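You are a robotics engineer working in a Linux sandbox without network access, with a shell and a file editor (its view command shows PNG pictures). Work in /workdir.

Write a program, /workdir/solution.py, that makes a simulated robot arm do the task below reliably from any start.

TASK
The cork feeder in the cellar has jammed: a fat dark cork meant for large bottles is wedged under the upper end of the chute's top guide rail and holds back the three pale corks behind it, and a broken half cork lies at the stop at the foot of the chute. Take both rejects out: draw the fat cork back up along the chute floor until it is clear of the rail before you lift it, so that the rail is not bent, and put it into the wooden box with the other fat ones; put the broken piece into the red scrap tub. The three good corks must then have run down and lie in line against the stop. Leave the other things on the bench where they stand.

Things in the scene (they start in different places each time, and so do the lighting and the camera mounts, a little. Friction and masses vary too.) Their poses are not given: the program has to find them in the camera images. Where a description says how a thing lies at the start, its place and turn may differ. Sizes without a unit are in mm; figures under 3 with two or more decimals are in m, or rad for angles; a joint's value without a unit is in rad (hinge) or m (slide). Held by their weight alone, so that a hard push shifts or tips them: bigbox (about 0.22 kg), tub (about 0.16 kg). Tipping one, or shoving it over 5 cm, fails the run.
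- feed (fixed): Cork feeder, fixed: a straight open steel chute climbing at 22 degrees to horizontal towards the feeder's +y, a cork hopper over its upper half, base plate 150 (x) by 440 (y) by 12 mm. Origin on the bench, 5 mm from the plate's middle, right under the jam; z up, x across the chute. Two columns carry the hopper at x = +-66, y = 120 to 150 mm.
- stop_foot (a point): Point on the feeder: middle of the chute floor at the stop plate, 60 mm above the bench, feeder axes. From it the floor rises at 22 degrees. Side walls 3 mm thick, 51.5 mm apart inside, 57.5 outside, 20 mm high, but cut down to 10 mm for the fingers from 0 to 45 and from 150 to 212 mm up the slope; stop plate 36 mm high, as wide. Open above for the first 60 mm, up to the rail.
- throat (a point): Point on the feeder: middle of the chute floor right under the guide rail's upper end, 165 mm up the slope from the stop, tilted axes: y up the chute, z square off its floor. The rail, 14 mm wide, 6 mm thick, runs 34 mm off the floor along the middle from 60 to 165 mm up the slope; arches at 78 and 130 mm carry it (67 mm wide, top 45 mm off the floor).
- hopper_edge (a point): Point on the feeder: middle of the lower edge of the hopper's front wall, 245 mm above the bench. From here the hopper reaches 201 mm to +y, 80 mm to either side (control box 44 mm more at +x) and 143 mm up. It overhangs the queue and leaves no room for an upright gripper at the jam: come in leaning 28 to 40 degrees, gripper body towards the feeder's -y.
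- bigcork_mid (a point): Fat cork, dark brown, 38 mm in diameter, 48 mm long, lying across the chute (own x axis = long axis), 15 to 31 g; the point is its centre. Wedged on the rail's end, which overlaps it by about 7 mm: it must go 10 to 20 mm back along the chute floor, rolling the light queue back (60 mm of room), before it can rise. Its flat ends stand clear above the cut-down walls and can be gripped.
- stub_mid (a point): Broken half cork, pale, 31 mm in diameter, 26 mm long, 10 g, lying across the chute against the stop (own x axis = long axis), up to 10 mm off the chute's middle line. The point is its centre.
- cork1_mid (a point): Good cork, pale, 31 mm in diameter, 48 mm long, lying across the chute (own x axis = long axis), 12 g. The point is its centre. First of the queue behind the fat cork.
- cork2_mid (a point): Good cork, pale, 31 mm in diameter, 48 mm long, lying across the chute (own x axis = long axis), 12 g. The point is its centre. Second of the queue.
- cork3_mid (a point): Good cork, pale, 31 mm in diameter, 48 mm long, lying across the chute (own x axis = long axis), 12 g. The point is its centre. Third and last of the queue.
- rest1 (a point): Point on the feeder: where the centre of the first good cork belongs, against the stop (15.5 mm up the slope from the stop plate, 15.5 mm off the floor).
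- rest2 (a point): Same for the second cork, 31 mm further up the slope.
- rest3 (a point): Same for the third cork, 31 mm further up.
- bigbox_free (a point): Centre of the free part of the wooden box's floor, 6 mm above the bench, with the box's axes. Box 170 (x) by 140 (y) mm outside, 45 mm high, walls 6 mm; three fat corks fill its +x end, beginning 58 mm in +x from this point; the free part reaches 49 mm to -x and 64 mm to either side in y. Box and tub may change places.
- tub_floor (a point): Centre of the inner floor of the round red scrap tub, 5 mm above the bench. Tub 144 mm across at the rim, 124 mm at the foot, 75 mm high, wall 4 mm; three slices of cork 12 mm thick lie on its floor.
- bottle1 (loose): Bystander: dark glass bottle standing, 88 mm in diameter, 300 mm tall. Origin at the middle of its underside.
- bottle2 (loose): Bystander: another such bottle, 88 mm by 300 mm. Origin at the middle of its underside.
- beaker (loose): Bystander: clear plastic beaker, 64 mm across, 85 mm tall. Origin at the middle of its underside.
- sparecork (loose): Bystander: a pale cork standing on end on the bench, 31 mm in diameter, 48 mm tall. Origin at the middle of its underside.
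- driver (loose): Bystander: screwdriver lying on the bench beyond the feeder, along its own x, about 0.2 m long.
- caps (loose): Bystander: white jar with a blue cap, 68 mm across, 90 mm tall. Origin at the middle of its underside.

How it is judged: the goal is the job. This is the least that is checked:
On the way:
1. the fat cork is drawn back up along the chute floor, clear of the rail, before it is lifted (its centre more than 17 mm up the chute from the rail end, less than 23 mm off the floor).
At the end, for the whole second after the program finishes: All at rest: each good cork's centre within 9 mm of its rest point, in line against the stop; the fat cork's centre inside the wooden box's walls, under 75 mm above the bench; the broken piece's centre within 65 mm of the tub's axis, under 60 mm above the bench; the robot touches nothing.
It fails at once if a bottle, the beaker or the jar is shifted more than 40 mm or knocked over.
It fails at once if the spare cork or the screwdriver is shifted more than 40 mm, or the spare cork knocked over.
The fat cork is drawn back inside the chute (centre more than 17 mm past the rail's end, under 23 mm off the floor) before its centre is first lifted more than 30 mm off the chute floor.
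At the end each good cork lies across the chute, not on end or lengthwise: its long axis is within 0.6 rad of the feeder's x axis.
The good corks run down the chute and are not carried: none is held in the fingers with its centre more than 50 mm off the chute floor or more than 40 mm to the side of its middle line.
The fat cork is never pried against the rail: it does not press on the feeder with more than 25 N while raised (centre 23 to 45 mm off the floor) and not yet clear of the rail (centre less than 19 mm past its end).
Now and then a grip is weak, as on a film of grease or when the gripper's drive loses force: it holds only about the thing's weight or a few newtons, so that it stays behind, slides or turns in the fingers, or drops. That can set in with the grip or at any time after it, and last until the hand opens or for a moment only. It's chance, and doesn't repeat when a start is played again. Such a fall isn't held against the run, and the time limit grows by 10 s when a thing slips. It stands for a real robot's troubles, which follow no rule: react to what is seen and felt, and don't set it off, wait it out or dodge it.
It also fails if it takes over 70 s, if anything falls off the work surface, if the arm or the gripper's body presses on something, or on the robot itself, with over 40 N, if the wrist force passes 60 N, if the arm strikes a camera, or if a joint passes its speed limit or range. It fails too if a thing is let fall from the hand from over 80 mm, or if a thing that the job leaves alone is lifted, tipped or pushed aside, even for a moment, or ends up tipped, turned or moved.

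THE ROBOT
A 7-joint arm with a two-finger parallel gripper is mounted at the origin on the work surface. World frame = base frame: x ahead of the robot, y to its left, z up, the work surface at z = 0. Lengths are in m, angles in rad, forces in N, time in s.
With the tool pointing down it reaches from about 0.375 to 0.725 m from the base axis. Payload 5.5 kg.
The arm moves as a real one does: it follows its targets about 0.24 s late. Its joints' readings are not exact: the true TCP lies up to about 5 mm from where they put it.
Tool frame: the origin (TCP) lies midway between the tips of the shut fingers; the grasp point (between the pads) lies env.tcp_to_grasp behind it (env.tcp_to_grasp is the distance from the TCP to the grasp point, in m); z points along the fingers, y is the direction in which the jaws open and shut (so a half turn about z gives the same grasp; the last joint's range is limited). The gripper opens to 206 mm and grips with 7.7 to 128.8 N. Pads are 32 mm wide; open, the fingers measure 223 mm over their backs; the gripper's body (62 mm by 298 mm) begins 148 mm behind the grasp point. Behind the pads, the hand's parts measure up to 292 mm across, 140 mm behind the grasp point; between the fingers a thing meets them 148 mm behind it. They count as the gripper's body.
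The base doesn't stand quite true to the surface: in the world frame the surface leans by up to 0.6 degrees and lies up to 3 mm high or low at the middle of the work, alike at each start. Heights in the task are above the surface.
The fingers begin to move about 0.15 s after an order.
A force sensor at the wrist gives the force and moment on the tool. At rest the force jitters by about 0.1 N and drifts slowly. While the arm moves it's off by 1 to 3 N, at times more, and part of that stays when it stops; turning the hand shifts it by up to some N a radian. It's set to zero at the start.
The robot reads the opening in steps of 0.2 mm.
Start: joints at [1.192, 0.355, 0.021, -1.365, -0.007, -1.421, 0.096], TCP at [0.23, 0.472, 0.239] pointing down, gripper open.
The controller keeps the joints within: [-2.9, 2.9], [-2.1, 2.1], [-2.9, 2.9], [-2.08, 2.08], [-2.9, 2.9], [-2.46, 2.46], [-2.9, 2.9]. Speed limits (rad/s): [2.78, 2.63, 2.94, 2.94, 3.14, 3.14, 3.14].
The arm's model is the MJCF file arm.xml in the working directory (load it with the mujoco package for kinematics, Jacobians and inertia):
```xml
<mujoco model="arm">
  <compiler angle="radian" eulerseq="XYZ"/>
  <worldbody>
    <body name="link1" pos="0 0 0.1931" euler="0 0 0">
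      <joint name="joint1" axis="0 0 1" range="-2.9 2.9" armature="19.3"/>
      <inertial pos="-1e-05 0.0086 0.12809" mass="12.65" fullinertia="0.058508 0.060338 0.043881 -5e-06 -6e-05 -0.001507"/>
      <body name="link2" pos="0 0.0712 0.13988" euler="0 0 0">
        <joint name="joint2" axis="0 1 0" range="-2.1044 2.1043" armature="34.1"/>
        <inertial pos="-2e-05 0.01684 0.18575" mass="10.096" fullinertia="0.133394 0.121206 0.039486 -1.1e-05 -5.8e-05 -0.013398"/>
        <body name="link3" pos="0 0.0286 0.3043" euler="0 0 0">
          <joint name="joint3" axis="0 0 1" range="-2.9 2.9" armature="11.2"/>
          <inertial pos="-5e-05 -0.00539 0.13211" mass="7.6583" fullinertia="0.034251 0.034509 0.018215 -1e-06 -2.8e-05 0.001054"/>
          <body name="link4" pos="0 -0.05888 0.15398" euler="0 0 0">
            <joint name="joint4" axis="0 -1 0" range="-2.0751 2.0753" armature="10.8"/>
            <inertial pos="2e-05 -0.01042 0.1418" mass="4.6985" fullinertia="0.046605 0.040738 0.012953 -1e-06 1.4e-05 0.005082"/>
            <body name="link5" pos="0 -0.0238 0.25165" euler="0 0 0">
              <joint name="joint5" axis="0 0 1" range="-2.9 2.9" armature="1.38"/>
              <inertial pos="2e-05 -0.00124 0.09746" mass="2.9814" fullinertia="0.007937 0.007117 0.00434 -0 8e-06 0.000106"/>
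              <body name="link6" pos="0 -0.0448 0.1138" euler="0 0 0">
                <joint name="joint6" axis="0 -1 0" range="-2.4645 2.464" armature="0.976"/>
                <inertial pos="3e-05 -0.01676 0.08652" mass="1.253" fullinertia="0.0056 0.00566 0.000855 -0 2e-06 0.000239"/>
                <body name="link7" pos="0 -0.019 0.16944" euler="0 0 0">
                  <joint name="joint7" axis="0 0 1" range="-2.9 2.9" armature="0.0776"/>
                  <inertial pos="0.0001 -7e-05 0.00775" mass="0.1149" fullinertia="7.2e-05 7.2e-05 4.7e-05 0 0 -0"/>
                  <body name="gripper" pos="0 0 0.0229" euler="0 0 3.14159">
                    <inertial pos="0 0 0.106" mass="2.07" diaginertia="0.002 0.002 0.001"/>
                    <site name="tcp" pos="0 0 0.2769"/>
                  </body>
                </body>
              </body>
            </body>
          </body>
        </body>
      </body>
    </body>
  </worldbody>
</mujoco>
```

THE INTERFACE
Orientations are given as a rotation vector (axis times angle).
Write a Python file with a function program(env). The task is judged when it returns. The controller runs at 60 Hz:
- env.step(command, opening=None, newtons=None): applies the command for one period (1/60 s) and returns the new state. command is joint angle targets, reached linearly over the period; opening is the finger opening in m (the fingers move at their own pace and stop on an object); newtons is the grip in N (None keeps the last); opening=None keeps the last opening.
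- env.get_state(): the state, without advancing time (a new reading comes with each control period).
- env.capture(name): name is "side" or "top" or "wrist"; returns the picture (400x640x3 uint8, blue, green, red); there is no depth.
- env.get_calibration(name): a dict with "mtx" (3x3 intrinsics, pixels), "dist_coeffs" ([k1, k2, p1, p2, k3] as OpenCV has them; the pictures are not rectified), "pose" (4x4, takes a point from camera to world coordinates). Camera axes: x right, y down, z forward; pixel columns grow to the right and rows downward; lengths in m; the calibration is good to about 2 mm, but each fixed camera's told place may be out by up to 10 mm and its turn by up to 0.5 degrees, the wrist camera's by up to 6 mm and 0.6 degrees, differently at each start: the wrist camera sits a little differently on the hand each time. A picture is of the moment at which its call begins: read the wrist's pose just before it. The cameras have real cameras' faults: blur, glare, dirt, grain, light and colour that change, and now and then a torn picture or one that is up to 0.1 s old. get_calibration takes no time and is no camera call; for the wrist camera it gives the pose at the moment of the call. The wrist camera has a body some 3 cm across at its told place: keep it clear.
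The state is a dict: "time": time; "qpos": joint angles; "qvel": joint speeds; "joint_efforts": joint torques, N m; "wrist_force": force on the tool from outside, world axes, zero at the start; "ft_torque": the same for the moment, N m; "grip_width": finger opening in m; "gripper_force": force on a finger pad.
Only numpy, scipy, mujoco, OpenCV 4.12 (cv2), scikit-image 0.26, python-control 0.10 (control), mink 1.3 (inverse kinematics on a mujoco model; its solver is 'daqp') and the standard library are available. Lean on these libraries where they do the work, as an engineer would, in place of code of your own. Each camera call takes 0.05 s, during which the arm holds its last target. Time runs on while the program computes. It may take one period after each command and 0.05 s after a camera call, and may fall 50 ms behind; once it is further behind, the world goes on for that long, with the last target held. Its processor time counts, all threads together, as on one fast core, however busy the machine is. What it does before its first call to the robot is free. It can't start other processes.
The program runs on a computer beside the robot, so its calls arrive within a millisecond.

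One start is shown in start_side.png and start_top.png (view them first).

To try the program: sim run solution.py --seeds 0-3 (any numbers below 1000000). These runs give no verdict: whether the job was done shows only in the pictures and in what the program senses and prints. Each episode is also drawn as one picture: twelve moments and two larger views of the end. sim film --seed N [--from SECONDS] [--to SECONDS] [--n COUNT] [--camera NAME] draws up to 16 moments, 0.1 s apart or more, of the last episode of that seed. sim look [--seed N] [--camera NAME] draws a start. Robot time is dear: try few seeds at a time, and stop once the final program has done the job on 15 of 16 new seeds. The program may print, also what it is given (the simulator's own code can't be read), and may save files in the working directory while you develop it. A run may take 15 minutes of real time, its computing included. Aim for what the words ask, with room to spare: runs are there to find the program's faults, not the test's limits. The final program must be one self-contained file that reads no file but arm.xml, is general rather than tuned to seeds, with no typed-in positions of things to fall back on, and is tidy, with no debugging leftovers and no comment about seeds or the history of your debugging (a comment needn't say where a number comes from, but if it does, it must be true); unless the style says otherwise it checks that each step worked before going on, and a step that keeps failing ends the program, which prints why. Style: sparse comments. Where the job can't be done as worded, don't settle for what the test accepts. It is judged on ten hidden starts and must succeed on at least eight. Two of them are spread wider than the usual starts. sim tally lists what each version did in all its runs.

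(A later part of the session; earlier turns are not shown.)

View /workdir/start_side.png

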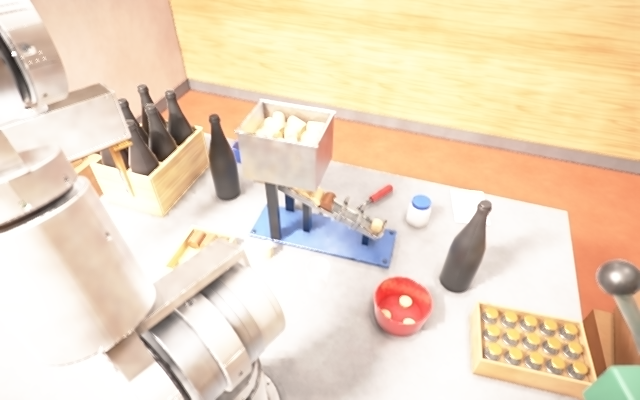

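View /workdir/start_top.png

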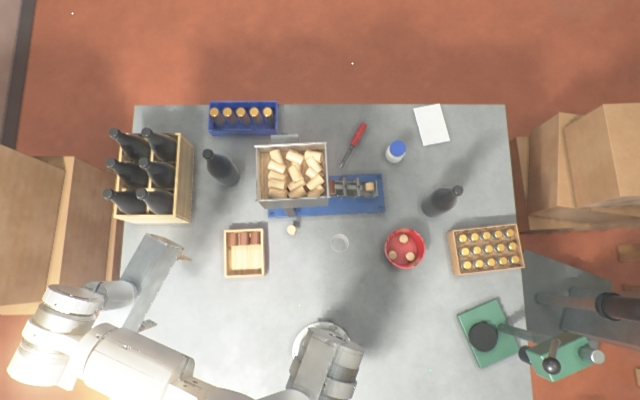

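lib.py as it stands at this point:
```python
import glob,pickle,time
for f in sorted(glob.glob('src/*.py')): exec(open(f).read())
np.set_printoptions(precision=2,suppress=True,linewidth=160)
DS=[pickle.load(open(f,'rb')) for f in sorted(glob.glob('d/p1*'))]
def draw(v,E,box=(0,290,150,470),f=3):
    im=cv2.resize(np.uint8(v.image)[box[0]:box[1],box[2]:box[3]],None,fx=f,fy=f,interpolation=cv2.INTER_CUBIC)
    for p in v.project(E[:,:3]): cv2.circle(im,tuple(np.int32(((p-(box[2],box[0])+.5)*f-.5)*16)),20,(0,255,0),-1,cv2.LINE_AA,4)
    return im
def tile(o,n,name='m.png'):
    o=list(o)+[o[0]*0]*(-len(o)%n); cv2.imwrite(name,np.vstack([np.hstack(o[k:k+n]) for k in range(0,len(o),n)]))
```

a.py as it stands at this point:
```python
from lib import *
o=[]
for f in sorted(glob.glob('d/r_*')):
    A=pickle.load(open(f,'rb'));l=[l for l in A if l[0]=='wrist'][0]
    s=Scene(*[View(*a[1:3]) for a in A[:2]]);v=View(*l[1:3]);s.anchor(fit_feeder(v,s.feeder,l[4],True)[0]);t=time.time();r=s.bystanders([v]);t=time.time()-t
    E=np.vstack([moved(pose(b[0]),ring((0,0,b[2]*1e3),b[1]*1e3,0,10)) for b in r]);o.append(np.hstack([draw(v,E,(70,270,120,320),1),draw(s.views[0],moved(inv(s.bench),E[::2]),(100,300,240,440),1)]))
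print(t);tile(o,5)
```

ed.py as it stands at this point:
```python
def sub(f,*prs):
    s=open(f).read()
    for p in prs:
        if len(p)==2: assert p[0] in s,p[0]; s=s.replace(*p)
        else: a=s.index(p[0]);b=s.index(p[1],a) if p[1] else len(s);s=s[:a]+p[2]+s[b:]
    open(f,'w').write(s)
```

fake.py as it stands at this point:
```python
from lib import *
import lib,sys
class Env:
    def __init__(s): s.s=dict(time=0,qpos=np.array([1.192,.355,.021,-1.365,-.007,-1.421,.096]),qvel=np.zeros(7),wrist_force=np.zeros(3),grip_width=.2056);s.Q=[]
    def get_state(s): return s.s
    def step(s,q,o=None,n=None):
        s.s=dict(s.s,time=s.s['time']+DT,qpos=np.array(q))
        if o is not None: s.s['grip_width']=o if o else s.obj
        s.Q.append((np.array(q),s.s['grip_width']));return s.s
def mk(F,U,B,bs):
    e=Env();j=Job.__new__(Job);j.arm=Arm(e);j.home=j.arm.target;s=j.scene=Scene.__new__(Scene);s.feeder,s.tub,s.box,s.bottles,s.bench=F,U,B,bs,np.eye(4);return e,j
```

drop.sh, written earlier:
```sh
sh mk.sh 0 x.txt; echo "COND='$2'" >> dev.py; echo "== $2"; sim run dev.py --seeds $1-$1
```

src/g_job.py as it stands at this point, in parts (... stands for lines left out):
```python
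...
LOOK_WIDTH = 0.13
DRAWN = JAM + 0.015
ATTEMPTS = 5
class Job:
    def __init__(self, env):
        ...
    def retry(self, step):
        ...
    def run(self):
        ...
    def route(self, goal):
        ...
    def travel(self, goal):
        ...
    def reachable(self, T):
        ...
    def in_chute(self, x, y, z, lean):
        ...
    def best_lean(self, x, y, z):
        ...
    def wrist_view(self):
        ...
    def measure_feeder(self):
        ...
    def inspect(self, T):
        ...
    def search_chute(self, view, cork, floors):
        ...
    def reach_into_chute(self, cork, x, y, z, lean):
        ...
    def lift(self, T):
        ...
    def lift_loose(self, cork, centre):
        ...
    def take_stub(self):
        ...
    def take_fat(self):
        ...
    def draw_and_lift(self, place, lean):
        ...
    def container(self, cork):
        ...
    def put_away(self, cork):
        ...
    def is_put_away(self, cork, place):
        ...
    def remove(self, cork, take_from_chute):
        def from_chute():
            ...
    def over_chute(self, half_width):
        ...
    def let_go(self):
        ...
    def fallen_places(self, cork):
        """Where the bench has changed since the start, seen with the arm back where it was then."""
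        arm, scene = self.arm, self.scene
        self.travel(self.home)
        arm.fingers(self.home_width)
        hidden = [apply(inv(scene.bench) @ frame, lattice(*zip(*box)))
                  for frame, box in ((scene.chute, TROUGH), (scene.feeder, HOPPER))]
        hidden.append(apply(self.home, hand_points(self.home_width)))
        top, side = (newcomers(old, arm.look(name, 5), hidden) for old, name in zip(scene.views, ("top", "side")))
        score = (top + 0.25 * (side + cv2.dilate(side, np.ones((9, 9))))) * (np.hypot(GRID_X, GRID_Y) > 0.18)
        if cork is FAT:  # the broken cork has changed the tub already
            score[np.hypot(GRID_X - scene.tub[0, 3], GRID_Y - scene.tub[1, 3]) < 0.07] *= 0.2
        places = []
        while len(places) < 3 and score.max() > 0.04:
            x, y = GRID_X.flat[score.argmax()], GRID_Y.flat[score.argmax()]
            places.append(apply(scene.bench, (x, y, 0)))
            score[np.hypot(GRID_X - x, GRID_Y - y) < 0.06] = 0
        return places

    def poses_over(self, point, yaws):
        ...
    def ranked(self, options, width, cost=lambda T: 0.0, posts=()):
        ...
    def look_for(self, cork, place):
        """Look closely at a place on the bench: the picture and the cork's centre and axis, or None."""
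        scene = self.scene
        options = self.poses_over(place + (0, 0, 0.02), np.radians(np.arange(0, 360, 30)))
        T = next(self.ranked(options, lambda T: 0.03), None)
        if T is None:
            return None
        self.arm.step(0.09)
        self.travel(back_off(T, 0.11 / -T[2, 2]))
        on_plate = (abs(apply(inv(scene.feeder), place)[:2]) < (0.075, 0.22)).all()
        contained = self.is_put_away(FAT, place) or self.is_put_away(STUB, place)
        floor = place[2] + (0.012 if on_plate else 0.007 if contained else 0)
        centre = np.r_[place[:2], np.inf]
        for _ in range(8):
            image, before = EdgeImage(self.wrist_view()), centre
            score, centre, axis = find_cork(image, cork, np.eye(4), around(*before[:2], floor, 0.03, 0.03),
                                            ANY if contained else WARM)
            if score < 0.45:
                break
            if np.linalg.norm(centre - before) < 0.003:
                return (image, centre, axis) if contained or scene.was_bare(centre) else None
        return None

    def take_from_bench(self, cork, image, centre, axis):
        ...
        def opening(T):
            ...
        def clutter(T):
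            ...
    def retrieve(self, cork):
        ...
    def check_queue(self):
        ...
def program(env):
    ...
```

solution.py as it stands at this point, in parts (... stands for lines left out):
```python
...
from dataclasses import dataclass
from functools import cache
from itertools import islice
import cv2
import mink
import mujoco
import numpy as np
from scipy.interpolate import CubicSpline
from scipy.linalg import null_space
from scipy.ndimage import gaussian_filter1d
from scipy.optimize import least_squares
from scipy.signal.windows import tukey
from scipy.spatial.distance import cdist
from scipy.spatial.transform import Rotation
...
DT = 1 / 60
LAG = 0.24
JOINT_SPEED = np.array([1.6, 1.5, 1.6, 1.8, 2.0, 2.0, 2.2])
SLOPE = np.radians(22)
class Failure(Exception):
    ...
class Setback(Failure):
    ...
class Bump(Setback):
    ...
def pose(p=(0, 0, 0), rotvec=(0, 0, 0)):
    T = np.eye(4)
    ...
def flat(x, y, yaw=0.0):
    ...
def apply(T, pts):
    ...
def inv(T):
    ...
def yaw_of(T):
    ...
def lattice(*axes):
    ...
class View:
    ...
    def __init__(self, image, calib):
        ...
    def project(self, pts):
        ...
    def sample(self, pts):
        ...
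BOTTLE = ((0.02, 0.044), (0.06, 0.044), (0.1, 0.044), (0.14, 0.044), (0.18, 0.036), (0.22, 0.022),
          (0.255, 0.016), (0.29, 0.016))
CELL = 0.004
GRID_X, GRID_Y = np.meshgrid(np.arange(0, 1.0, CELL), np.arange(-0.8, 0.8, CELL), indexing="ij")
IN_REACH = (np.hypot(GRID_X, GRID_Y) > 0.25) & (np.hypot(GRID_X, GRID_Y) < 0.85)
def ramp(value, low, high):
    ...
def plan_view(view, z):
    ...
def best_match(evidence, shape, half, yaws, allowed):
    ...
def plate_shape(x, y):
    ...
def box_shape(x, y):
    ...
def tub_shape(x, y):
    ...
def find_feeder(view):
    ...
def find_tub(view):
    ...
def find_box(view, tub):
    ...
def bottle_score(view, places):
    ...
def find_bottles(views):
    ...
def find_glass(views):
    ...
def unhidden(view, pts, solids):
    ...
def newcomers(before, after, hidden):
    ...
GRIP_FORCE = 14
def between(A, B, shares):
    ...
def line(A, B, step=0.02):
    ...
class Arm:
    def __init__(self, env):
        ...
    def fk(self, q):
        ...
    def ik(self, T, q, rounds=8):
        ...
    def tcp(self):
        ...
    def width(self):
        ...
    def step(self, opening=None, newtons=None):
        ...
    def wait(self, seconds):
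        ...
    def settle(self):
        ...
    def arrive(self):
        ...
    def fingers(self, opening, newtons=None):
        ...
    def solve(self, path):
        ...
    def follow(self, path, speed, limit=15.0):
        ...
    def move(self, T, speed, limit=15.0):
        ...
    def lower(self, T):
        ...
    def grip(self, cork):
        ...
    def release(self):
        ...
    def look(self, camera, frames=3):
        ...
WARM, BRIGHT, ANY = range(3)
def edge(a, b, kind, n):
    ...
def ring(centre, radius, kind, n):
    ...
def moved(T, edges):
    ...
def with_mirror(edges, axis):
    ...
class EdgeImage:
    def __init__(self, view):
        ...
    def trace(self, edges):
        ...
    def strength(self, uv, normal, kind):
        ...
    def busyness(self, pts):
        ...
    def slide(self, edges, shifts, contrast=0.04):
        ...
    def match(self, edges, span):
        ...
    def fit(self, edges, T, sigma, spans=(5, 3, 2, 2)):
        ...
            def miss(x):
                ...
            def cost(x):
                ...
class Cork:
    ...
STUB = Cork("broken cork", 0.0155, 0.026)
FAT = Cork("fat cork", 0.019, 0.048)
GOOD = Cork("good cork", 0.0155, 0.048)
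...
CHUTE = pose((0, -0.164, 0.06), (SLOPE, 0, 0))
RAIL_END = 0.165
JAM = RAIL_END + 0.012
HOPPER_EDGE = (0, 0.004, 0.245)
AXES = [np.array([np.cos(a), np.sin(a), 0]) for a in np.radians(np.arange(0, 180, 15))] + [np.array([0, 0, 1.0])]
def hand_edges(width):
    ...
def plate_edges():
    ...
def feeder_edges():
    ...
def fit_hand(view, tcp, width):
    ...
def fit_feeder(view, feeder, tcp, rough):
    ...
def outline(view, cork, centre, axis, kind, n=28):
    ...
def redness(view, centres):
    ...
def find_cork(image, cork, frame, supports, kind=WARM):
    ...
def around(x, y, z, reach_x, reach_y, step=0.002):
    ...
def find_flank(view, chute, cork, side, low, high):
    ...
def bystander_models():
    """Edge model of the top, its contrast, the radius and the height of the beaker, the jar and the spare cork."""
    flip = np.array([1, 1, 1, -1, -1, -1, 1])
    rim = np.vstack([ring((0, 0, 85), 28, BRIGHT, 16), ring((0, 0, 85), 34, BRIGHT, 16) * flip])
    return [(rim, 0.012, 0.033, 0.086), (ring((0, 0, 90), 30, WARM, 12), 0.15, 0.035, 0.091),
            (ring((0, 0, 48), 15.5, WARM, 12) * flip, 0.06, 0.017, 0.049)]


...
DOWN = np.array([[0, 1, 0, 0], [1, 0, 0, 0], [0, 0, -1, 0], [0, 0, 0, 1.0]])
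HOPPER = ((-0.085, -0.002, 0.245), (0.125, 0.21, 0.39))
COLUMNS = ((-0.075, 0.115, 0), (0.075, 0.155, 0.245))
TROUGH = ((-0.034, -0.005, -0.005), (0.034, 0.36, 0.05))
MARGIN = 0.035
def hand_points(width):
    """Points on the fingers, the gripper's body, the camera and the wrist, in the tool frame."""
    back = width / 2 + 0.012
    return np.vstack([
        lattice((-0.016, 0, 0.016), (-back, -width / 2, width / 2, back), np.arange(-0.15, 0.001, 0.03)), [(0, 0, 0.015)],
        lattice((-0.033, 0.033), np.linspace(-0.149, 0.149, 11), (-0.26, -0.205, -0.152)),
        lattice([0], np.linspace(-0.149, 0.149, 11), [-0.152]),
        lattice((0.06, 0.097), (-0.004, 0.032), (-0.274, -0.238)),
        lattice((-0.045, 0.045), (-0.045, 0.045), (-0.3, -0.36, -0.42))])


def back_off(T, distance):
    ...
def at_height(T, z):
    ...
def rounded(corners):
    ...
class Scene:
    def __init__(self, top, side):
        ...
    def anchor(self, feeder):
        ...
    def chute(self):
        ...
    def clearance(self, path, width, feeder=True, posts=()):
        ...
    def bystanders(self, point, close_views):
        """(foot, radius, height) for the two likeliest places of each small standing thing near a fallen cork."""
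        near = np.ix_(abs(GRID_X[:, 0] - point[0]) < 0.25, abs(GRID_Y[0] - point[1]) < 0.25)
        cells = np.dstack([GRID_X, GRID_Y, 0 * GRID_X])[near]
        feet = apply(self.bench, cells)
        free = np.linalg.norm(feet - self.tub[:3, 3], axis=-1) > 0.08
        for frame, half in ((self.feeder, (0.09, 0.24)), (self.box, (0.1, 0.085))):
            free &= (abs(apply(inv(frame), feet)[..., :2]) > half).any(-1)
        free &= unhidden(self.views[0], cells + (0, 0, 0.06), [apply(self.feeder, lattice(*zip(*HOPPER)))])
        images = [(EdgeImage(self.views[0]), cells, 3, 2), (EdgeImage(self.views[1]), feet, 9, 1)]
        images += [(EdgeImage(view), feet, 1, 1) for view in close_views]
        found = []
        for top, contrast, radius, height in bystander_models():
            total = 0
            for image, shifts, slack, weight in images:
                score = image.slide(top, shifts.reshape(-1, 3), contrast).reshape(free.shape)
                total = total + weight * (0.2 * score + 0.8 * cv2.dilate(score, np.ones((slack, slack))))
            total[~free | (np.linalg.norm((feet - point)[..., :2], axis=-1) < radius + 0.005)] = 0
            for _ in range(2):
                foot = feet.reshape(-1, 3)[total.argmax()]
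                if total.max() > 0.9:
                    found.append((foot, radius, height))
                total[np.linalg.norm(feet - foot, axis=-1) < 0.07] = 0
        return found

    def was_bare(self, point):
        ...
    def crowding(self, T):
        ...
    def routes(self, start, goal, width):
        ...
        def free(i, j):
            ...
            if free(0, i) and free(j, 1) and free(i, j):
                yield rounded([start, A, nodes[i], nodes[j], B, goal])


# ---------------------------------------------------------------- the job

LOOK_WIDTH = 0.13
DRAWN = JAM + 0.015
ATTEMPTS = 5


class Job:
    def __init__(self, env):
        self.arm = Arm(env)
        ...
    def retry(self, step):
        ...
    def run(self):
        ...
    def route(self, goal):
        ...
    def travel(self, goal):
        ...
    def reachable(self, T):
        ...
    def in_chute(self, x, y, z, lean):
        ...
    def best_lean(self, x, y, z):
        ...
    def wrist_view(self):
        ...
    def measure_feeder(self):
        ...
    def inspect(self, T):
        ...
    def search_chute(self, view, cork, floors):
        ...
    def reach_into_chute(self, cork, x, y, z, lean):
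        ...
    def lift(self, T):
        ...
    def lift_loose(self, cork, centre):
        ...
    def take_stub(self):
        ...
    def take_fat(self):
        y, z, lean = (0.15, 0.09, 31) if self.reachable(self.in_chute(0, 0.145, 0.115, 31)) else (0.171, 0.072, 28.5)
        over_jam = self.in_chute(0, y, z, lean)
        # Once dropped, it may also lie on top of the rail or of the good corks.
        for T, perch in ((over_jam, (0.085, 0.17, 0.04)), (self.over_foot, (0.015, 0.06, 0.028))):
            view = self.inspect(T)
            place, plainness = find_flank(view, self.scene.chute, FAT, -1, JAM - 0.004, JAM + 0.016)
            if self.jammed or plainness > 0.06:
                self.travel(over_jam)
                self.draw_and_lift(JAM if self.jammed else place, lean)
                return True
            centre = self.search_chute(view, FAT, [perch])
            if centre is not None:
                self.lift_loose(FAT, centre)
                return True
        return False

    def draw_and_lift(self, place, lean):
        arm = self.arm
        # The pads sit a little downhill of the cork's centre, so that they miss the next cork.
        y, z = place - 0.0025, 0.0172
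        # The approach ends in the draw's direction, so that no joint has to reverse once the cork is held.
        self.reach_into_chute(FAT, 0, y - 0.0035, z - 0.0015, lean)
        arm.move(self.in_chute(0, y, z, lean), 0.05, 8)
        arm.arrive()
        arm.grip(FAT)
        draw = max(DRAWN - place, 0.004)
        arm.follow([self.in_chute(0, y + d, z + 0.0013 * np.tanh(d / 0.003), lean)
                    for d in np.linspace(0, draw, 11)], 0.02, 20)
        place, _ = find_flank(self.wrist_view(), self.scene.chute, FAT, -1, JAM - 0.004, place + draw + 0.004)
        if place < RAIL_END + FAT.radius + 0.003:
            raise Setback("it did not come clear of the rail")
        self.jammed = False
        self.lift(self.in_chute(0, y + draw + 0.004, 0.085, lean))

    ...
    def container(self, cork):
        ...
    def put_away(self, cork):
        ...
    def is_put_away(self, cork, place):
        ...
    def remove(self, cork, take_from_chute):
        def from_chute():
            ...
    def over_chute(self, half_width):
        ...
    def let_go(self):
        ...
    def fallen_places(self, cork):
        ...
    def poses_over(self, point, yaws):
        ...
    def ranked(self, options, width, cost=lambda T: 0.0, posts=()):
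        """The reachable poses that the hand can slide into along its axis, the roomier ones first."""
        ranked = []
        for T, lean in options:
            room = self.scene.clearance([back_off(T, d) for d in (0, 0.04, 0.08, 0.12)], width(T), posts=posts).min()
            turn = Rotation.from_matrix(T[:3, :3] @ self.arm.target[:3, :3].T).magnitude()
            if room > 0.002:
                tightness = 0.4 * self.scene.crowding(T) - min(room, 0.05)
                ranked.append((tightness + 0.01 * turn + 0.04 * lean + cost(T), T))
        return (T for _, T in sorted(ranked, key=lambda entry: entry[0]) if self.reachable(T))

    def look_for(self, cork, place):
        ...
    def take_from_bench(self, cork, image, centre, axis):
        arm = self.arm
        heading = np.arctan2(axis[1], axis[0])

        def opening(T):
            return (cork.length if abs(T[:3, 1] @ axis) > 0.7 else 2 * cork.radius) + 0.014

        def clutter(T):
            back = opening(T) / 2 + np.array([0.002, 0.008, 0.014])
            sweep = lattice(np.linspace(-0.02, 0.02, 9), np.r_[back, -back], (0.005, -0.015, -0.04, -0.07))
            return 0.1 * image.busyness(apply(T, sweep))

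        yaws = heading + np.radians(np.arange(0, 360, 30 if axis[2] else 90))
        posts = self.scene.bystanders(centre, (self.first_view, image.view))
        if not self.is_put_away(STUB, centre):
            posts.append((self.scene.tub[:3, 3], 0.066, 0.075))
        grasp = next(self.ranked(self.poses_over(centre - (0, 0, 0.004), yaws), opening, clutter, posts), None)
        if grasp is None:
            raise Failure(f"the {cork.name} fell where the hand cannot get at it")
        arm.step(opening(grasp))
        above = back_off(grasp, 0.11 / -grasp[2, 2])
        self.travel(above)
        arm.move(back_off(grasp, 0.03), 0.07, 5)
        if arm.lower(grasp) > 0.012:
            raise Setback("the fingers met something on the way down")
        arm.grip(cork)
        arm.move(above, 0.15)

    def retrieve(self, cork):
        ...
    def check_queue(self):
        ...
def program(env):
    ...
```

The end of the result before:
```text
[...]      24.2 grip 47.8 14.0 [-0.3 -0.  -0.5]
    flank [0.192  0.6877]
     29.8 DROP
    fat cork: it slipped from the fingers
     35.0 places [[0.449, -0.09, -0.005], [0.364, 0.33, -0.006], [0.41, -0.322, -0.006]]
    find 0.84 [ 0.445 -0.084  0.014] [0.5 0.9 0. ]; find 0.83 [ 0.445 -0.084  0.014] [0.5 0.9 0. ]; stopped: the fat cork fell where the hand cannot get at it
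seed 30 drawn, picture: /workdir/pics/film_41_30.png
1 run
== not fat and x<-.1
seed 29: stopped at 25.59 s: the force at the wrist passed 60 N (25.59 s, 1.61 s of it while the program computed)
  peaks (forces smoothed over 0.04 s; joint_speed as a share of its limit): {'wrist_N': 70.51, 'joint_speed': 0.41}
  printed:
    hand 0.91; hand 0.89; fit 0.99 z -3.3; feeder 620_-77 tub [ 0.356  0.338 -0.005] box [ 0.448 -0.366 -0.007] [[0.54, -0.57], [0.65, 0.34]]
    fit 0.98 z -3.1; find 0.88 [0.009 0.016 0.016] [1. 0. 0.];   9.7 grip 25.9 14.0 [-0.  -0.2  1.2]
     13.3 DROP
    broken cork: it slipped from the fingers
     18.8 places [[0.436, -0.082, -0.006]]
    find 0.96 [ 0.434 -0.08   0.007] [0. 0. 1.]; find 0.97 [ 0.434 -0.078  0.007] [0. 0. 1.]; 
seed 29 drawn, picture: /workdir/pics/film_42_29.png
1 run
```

```bash
cd /workdir; cat > a.py <<'E'
from lib import *
o=[]
for k in ('620_-77','605_11'):
    A=pickle.load(open(f'd/r_{k}.pkl','rb'));W=[l for l in A if l[0]=='wrist'];l=W[0]
    s=Scene(*[View(*a[1:3]) for a in A[:2]]);v=View(*l[1:3]);s.anchor(l[3] if 0 else fit_feeder(v,s.feeder,l[4],True)[0]);w=View(*W[-1][1:3])
    c=np.array((.434,-.078,.007) if k[1]=='2' else (.445,-.084,.014));r=s.bystanders(c,[v,w]);print([((b[0]-c)*1e3,b[1]) for b in r])
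    E=np.vstack([moved(pose(b[0]),ring((0,0,b[2]*1e3),b[1]*1e3,0,14)) for b in r]);o+=[draw(w,E,(90,290,210,410),3),draw(s.views[0],moved(inv(s.bench),E),(190,290,290,390),6)]
o.append(cv2.resize(cv2.imread('pics/film_42_29.png')[675:1050,110:485],(600,600)));o.append(cv2.resize(cv2.imread('pics/film_42_29.png')[450:675,930:1155],(600,600)))
tile(o,2)
E
python a.py
```

View /workdir/m.png

```text
[(array([  45.68, -199.51,  -12.9 ]), 0.033), (array([  33.68, -175.52,  -12.95]), 0.035), (array([-42.36, 136.47, -12.66]), 0.017), (array([121.63, 132.49, -10.56]), 0.017)]
[(array([-39.69,  25.96, -19.69]), 0.033), (array([ 248.9 , -197.27,  -17.73]), 0.033), (array([ 252.91, -201.26,  -17.7 ]), 0.035), (array([-60.19, 217.91, -19.68]), 0.017), (array([ 75.79, 222.27, -18.67]), 0.017)]
```

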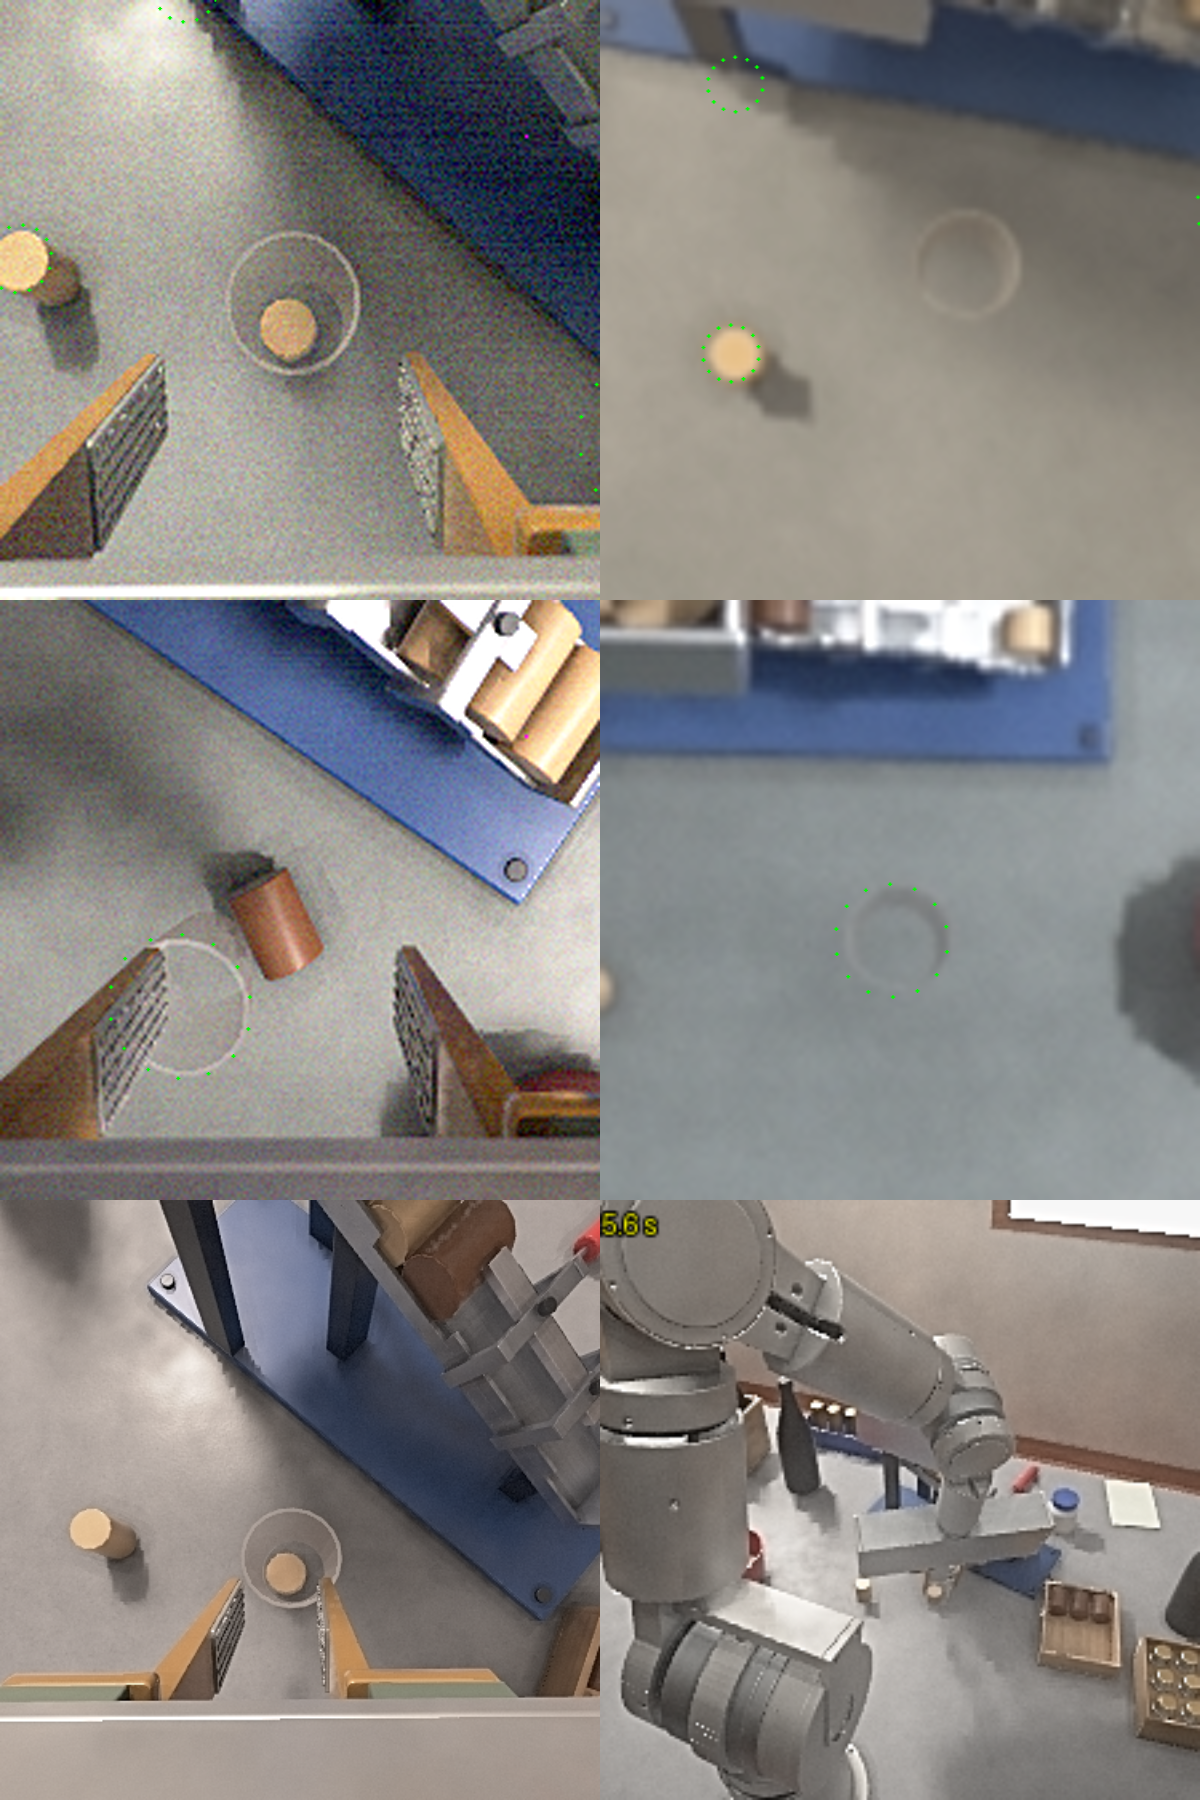

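```bash
cd /workdir; python - <<'E'
from ed import sub
sub('src/f_plan.py',("            total[~free | (np.linalg.norm((feet - point)[..., :2], axis=-1) < radius + 0.005)] = 0\n","            total[~free | (np.linalg.norm((feet - point)[..., :2], axis=-1) < solid)] = 0\n"),
("radius, height in bystander_models","radius, height, solid in bystander_models"))
sub('src/e_models.py',('    """Edge model of the top, its','    flip =','''    """Beaker, jar and spare cork: edges of the top, their contrast, radius, height, how near a cork can lie."""
'''),("    return [(rim",None,'''    return [(rim, 0.012, 0.033, 0.086, 0),
            (ring((0, 0, 90), 30, WARM, 12), 0.15, 0.035, 0.091, 0.04),
            (ring((0, 0, 48), 15.5, WARM, 12) * flip, 0.06, 0.017, 0.049, 0.025)]


'''))
sub('src/g_job.py',("        grasp = next(self.ranked(self.poses_over(centre - (0, 0, 0.004), yaws), opening, clutter, posts), None)",
"""        options = [(pose(aside * T[:3, 0] * (1, 1, 0)) @ T, lean + 20 * abs(aside))
                   for T, lean in self.poses_over(centre - (0, 0, 0.004), yaws) for aside in (0, 0.012, -0.012)]
        grasp = next(self.ranked(options, opening, clutter, posts), None)"""),
("for T, lean in options:","for T, awkwardness in options:"),("0.04 * lean + cost","0.04 * awkwardness + cost"),
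("JAM if self.jammed else place, lean","JAM if self.jammed else min(place, JAM + 0.004), lean"),
("        draw = max(DRAWN - place, 0.004)\n",""),("DRAWN = JAM + 0.015","DRAW = 0.015"),("0, draw, 11","0, DRAW, 11"),("+ draw +","+ DRAW +"))
E
sh drop.sh 30 'fat and x<-.1'; sh drop.sh 29 'not fat and x<-.1'; awk 'length>120' solution.py
```

```text
== fat and x<-.1
seed 30: ran (41.34 s, 1.76 s of it while the program computed)
  peaks (forces smoothed over 0.04 s; joint_speed as a share of its limit): {'wrist_N': 3.36, 'joint_speed': 0.64}
  printed:
    hand 0.86; hand 0.85; fit 1.00 z -3.9; feeder 605_11 tub [ 0.406 -0.314 -0.005] box [ 0.308  0.358 -0.006] [[0.58, -0.46], [0.64, 0.38]]
    fit 1.00 z -4.0; find 0.84 [-0.007  0.013  0.013] [0. 0. 1.];   9.4 grip 25.9 14.0 [-0.2 -0.4  1.1]
    find 0.93 [ 0.002 -0.004  0.016] [1. 0. 0.]; fit 0.83 z -4.1; flank [0.177  0.5962]
     24.2 grip 47.8 14.0 [-0.2  0.1 -0.4]
    flank [0.1925 0.7018]
     29.6 DROP
    fat cork: it slipped from the fingers
     35.0 places [[0.413, -0.062, -0.005], [0.364, 0.334, -0.005], [0.41, -0.322, -0.005]]
    find 0.76 [ 0.405 -0.06   0.019] [0. 0. 1.]; find 0.74 [ 0.407 -0.06   0.019] [0. 0. 1.]; stopped: the fat cork fell where the hand cannot get at it
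seed 30 drawn, picture: /workdir/pics/film_43_30.png
1 run
== not fat and x<-.1
seed 29: ran (24.85 s, 1.72 s of it while the program computed)
  peaks (forces smoothed over 0.04 s; joint_speed as a share of its limit): {'wrist_N': 3.48, 'joint_speed': 0.4}
  printed:
    hand 0.86; hand 0.91; fit 0.98 z -3.3; feeder 620_-77 tub [ 0.356  0.338 -0.005] box [ 0.448 -0.366 -0.006] [[0.54, -0.57], [0.65, 0.34]]
    fit 0.98 z -3.6; find 0.90 [0.009 0.015 0.016] [1. 0. 0.];   9.7 grip 25.9 14.0 [-0.1 -0.3  1.3]
     13.3 DROP
    broken cork: it slipped from the fingers
     18.8 places [[0.436, -0.082, -0.005]]
    find 0.98 [ 0.436 -0.08   0.008] [0. 0. 1.]; find 0.98 [ 0.436 -0.08   0.008] [0. 0. 1.]; stopped: the broken cork fell where the hand cannot get at it
seed 29 drawn, picture: /workdir/pics/film_44_29.png
1 run
        lattice((-0.016, 0, 0.016), (-back, -width / 2, width / 2, back), np.arange(-0.15, 0.001, 0.03)), [(0, 0, 0.015)],
```

```bash
cd /workdir; sed -i 's/0.001, 0.03)), \[(0, 0, 0.015)\],/0.001, 0.03)),\n        [(0, 0, 0.015)],/; s/Points on the fingers, the gripper/Points on the fingers, a held cork, the gripper/' src/f_plan.py; sh drop.sh 30 'fat and x<-.09' | tail -9; sim run solution.py --seeds 100-107 | grep -v printed
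```

```text
    fat cork: it slipped from the fingers
     35.0 places [[0.569, -0.11, -0.004], [0.41, -0.322, -0.005], [0.36, 0.33, -0.005]]
    find 0.81 [ 0.408 -0.334  0.021] [0.3 1.  0. ]; find 0.82 [ 0.402 -0.31   0.026] [0. 0. 1.]; find 0.84 [ 0.402 -0.31   0.026] [0. 0. 1.]; fat cork: the fingers shut to 25 mm
     52.5 places [[0.569, -0.11, -0.004], [0.364, 0.334, -0.005], [0.41, -0.322, -0.005]]
    fit 0.99 z -4.2; flank [0.0145 0.3757]
    flank [0.077 0.573]
    done: both rejects are put away and the good corks lie against the stop
seed 30 drawn, picture: /workdir/pics/film_45_30.png
1 run
seed 100: ran (43.35 s, 2.27 s of it while the program computed)
  peaks (forces smoothed over 0.04 s; joint_speed as a share of its limit): {'wrist_N': 5.52, 'joint_speed': 0.5}
    done: both rejects are put away and the good corks lie against the stop
seed 101: ran (42.72 s, 1.2 s of it while the program computed)
  peaks (forces smoothed over 0.04 s; joint_speed as a share of its limit): {'wrist_N': 3.62, 'joint_speed': 0.42}
    done: both rejects are put away and the good corks lie against the stop
seed 102: ran (42.73 s, 1.75 s of it while the program computed)
  peaks (forces smoothed over 0.04 s; joint_speed as a share of its limit): {'wrist_N': 5.45, 'joint_speed': 0.46}
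    done: both rejects are put away and the good corks lie against the stop
seed 103: ran (45.31 s, 1.61 s of it while the program computed)
  peaks (forces smoothed over 0.04 s; joint_speed as a share of its limit): {'wrist_N': 3.51, 'joint_speed': 0.44}
    done: both rejects are put away and the good corks lie against the stop
seed 104: ran (40.53 s, 1.12 s of it while the program computed)
  peaks (forces smoothed over 0.04 s; joint_speed as a share of its limit): {'wrist_N': 3.8, 'joint_speed': 0.45}
    done: both rejects are put away and the good corks lie against the stop
seed 105: ran (42.47 s, 1.63 s of it while the program computed)
  peaks (forces smoothed over 0.04 s; joint_speed as a share of its limit): {'wrist_N': 8.06, 'joint_speed': 0.61}
    done: both rejects are put away and the good corks lie against the stop
seed 106: ran (43.63 s, 1.23 s of it while the program computed)
  peaks (forces smoothed over 0.04 s; joint_speed as a share of its limit): {'wrist_N': 3.34, 'joint_speed': 0.41}
    done: both rejects are put away and the good corks lie against the stop
seed 107: ran (43.17 s, 1.57 s of it while the program computed)
  peaks (forces smoothed over 0.04 s; joint_speed as a share of its limit): {'wrist_N': 5.0, 'joint_speed': 0.41}
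    done: both rejects are put away and the good corks lie against the stop
seed 100 drawn, picture: /workdir/pics/film_53_100.png
seed 101 drawn, picture: /workdir/pics/film_53_101.png
seed 102 drawn, picture: /workdir/pics/film_53_102.png
seed 103 drawn, picture: /workdir/pics/film_53_103.png
seed 104 drawn, picture: /workdir/pics/film_53_104.png
seed 105 drawn, picture: /workdir/pics/film_53_105.png
seed 106 drawn, picture: /workdir/pics/film_53_106.png
seed 107 drawn, picture: /workdir/pics/film_53_107.png
8 run
```

```bash
cd /workdir; cat > a.py <<'E'
from fake import *
for f in sorted(glob.glob('d/r_*')):
    A=pickle.load(open(f,'rb'));X=[View(*l[1:3]) for l in A if l[0]!='wrist']
    if len(X)<4: continue
    l=[l for l in A if l[0]=='wrist'][0];s=Scene(*X[:2]);s.anchor(fit_feeder(View(*l[1:3]),s.feeder,l[4],True)[0])
    hid=[apply(inv(s.bench)@fr,lattice(*zip(*b))) for fr,b in ((s.chute,TROUGH),(s.feeder,HOPPER))]+[apply(Arm(Env()).target,hand_points(.2056))]
    t,sd=(newcomers(X[i],X[i+2],hid) for i in (0,1));sc=(t+.25*(sd+cv2.dilate(sd,np.ones((9,9)))))*(np.hypot(GRID_X,GRID_Y)>.18);o=[]
    for _ in range(3):
        i=sc.argmax();x,y=GRID_X.flat[i],GRID_Y.flat[i];o.append(np.array([x,y,sc.max(),t.flat[i]]));sc[np.hypot(GRID_X-x,GRID_Y-y)<.06]=0
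    print(f,*o)
E
python a.py
```

View /workdir/pics/film_45_30.png

```text
d/r_598_10.pkl [ 0.45 -0.32  0.69  0.34] [0.37 0.12 0.15 0.01] [ 0.4  -0.36  0.05  0.03]
d/r_605_11.pkl [ 0.56 -0.11  0.89  0.62] [ 0.4  -0.32  0.56  0.39] [0.35 0.33 0.11 0.  ]
d/r_620_-77.pkl [ 0.43 -0.08  0.33  0.26] [0.39 0.31 0.02 0.  ] [ 0.88 -0.19  0.02  0.  ]
d/r_638_-51.pkl [ 0.46 -0.09  0.33  0.26] [0.34 0.48 0.05 0.  ] [0.29 0.4  0.03 0.01]
d/r_638_-52.pkl [ 0.46 -0.08  0.3   0.23] [0.34 0.48 0.05 0.  ] [0.28 0.41 0.03 0.  ]
d/r_640_30.pkl [0.46 0.16 0.6  0.36] [ 0.41 -0.22  0.42  0.26] [0.51 0.2  0.14 0.03]
d/r_641_-97.pkl [ 0.21 -0.1   0.29  0.24] [ 0.16 -0.14  0.07  0.  ] [0.4  0.27 0.06 0.  ]
```

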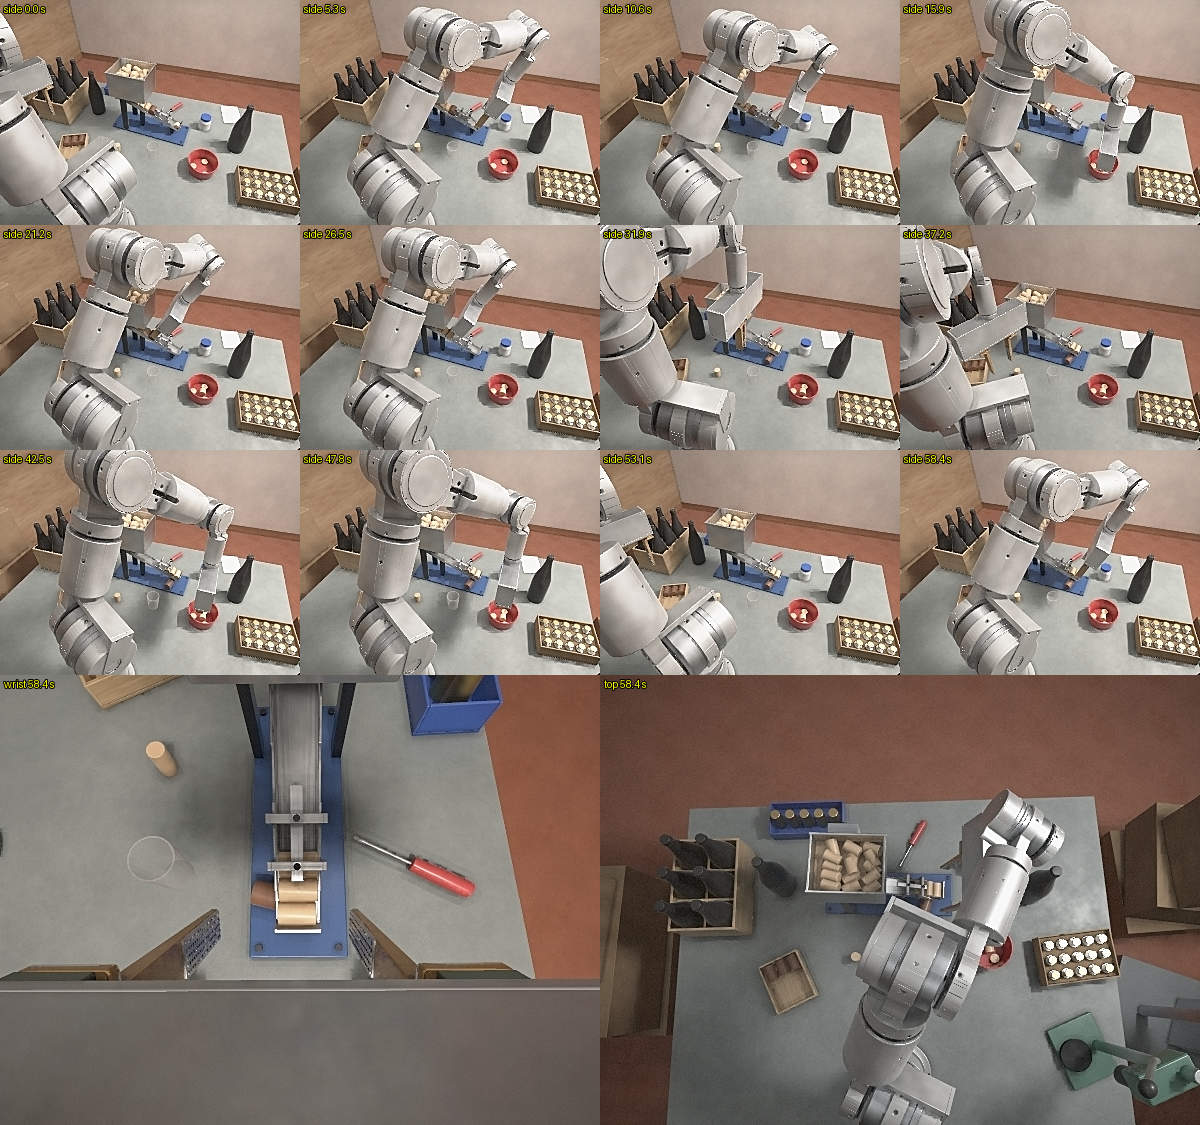

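```bash
cd /workdir; python - <<'E'
from ed import sub
sub('src/g_job.py',
("        score = (top + 0.25","            x, y = GRID_X",'''        from_tub, from_box = (np.hypot(GRID_X - T[0, 3], GRID_Y - T[1, 3])
                              for T in inv(scene.bench) @ [scene.tub, scene.box])
        side = 0.25 * (side + cv2.dilate(side, np.ones((9, 9)))) * (from_tub > 0.1) * (from_box > 0.12)
        score = (top + side) * (np.hypot(GRID_X, GRID_Y) > 0.18)
        if cork is FAT:  # the broken cork has changed the tub already
            score[from_tub < 0.075] = 0
        places, least = [], max(0.08, 0.5 * score.max())
        while len(places) < 3 and score.max() > least:
'''),
("        options = self.poses_over(place + (0, 0, 0.02), np.radians(np.arange(0, 360, 30)))\n","""        options = [(T, lean + 20 * z) for z in (0.02, 0.07, 0.13)
                   for T, lean in self.poses_over(place + (0, 0, z), np.radians(np.arange(0, 360, 45)))]
"""),
("        options = [(pose(aside","        grasp = next",'''        options = []
        for T, lean in self.poses_over(centre - (0, 0, 0.004), yaws):
            most = cork.length / 2 if abs(T[:3, 0] @ axis) > 0.7 else 0.012
            options += [(pose(aside * T[:3, 0] * (1, 1, 0)) @ T, lean + 30 * abs(aside))
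                        for aside in np.linspace(-most, most, 5)]
'''))
E
sh drop.sh 30 'fat and x<-.09' | tail -9;  sh drop.sh 31 'fat and x<-.045' | tail -12; sh drop.sh 32 'fat and s.tcp[2,3]<.08' | tail -8
```

```text
     29.8 DROP
    fat cork: it slipped from the fingers
     35.3 places [[0.434, -0.218, -0.006]]
    find 0.94 [ 0.434 -0.218  0.013] [-0.5  0.9  0. ]; find 0.92 [ 0.434 -0.218  0.013] [-0.5  0.9  0. ];  46.0 grip 37.2 14.0 [-0.   0.2  1.4]
    find 0.83 [ 0.    -0.024  0.019] [0. 1. 0.]; fit 1.00 z -4.8; flank [0.014  0.4484]
    flank [0.0775 0.5208]
    done: both rejects are put away and the good corks lie against the stop
seed 30 drawn, picture: /workdir/pics/film_54_30.png
1 run
    fit 1.00 z -5.1; flank [0.1775 0.41  ]
     34.3 grip 47.8 14.0 [-0.2 -0.3 -0.3]
    flank [0.1915 0.4115]
     39.5 DROP
    fat cork: it slipped from the fingers
     45.0 places [[0.44, -0.006, -0.007]]
    find 0.91 [ 0.442 -0.006  0.012] [1. 0. 0.]; find 0.90 [ 0.442 -0.006  0.012] [1. 0. 0.];  55.9 grip 38.3 13.5 [ 0.  -0.4  1.1]
    find 0.78 [-0.002  0.     0.019] [0.9 0.5 0. ]; fit 0.97 z -5.3; flank [0.015 0.633]
    flank [0.0765 0.4504]
    done: both rejects are put away and the good corks lie against the stop
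seed 31 drawn, picture: /workdir/pics/film_55_31.png
1 run
     34.6 DROP
    fat cork: it slipped from the fingers
     42.2 places [[0.324, -0.325, -0.007]]
    fit 0.98 z -3.2; flank [0.016  0.3804]
    flank [0.077  0.6731]
    done: both rejects are put away and the good corks lie against the stop
seed 32 drawn, picture: /workdir/pics/film_56_32.png
1 run
```

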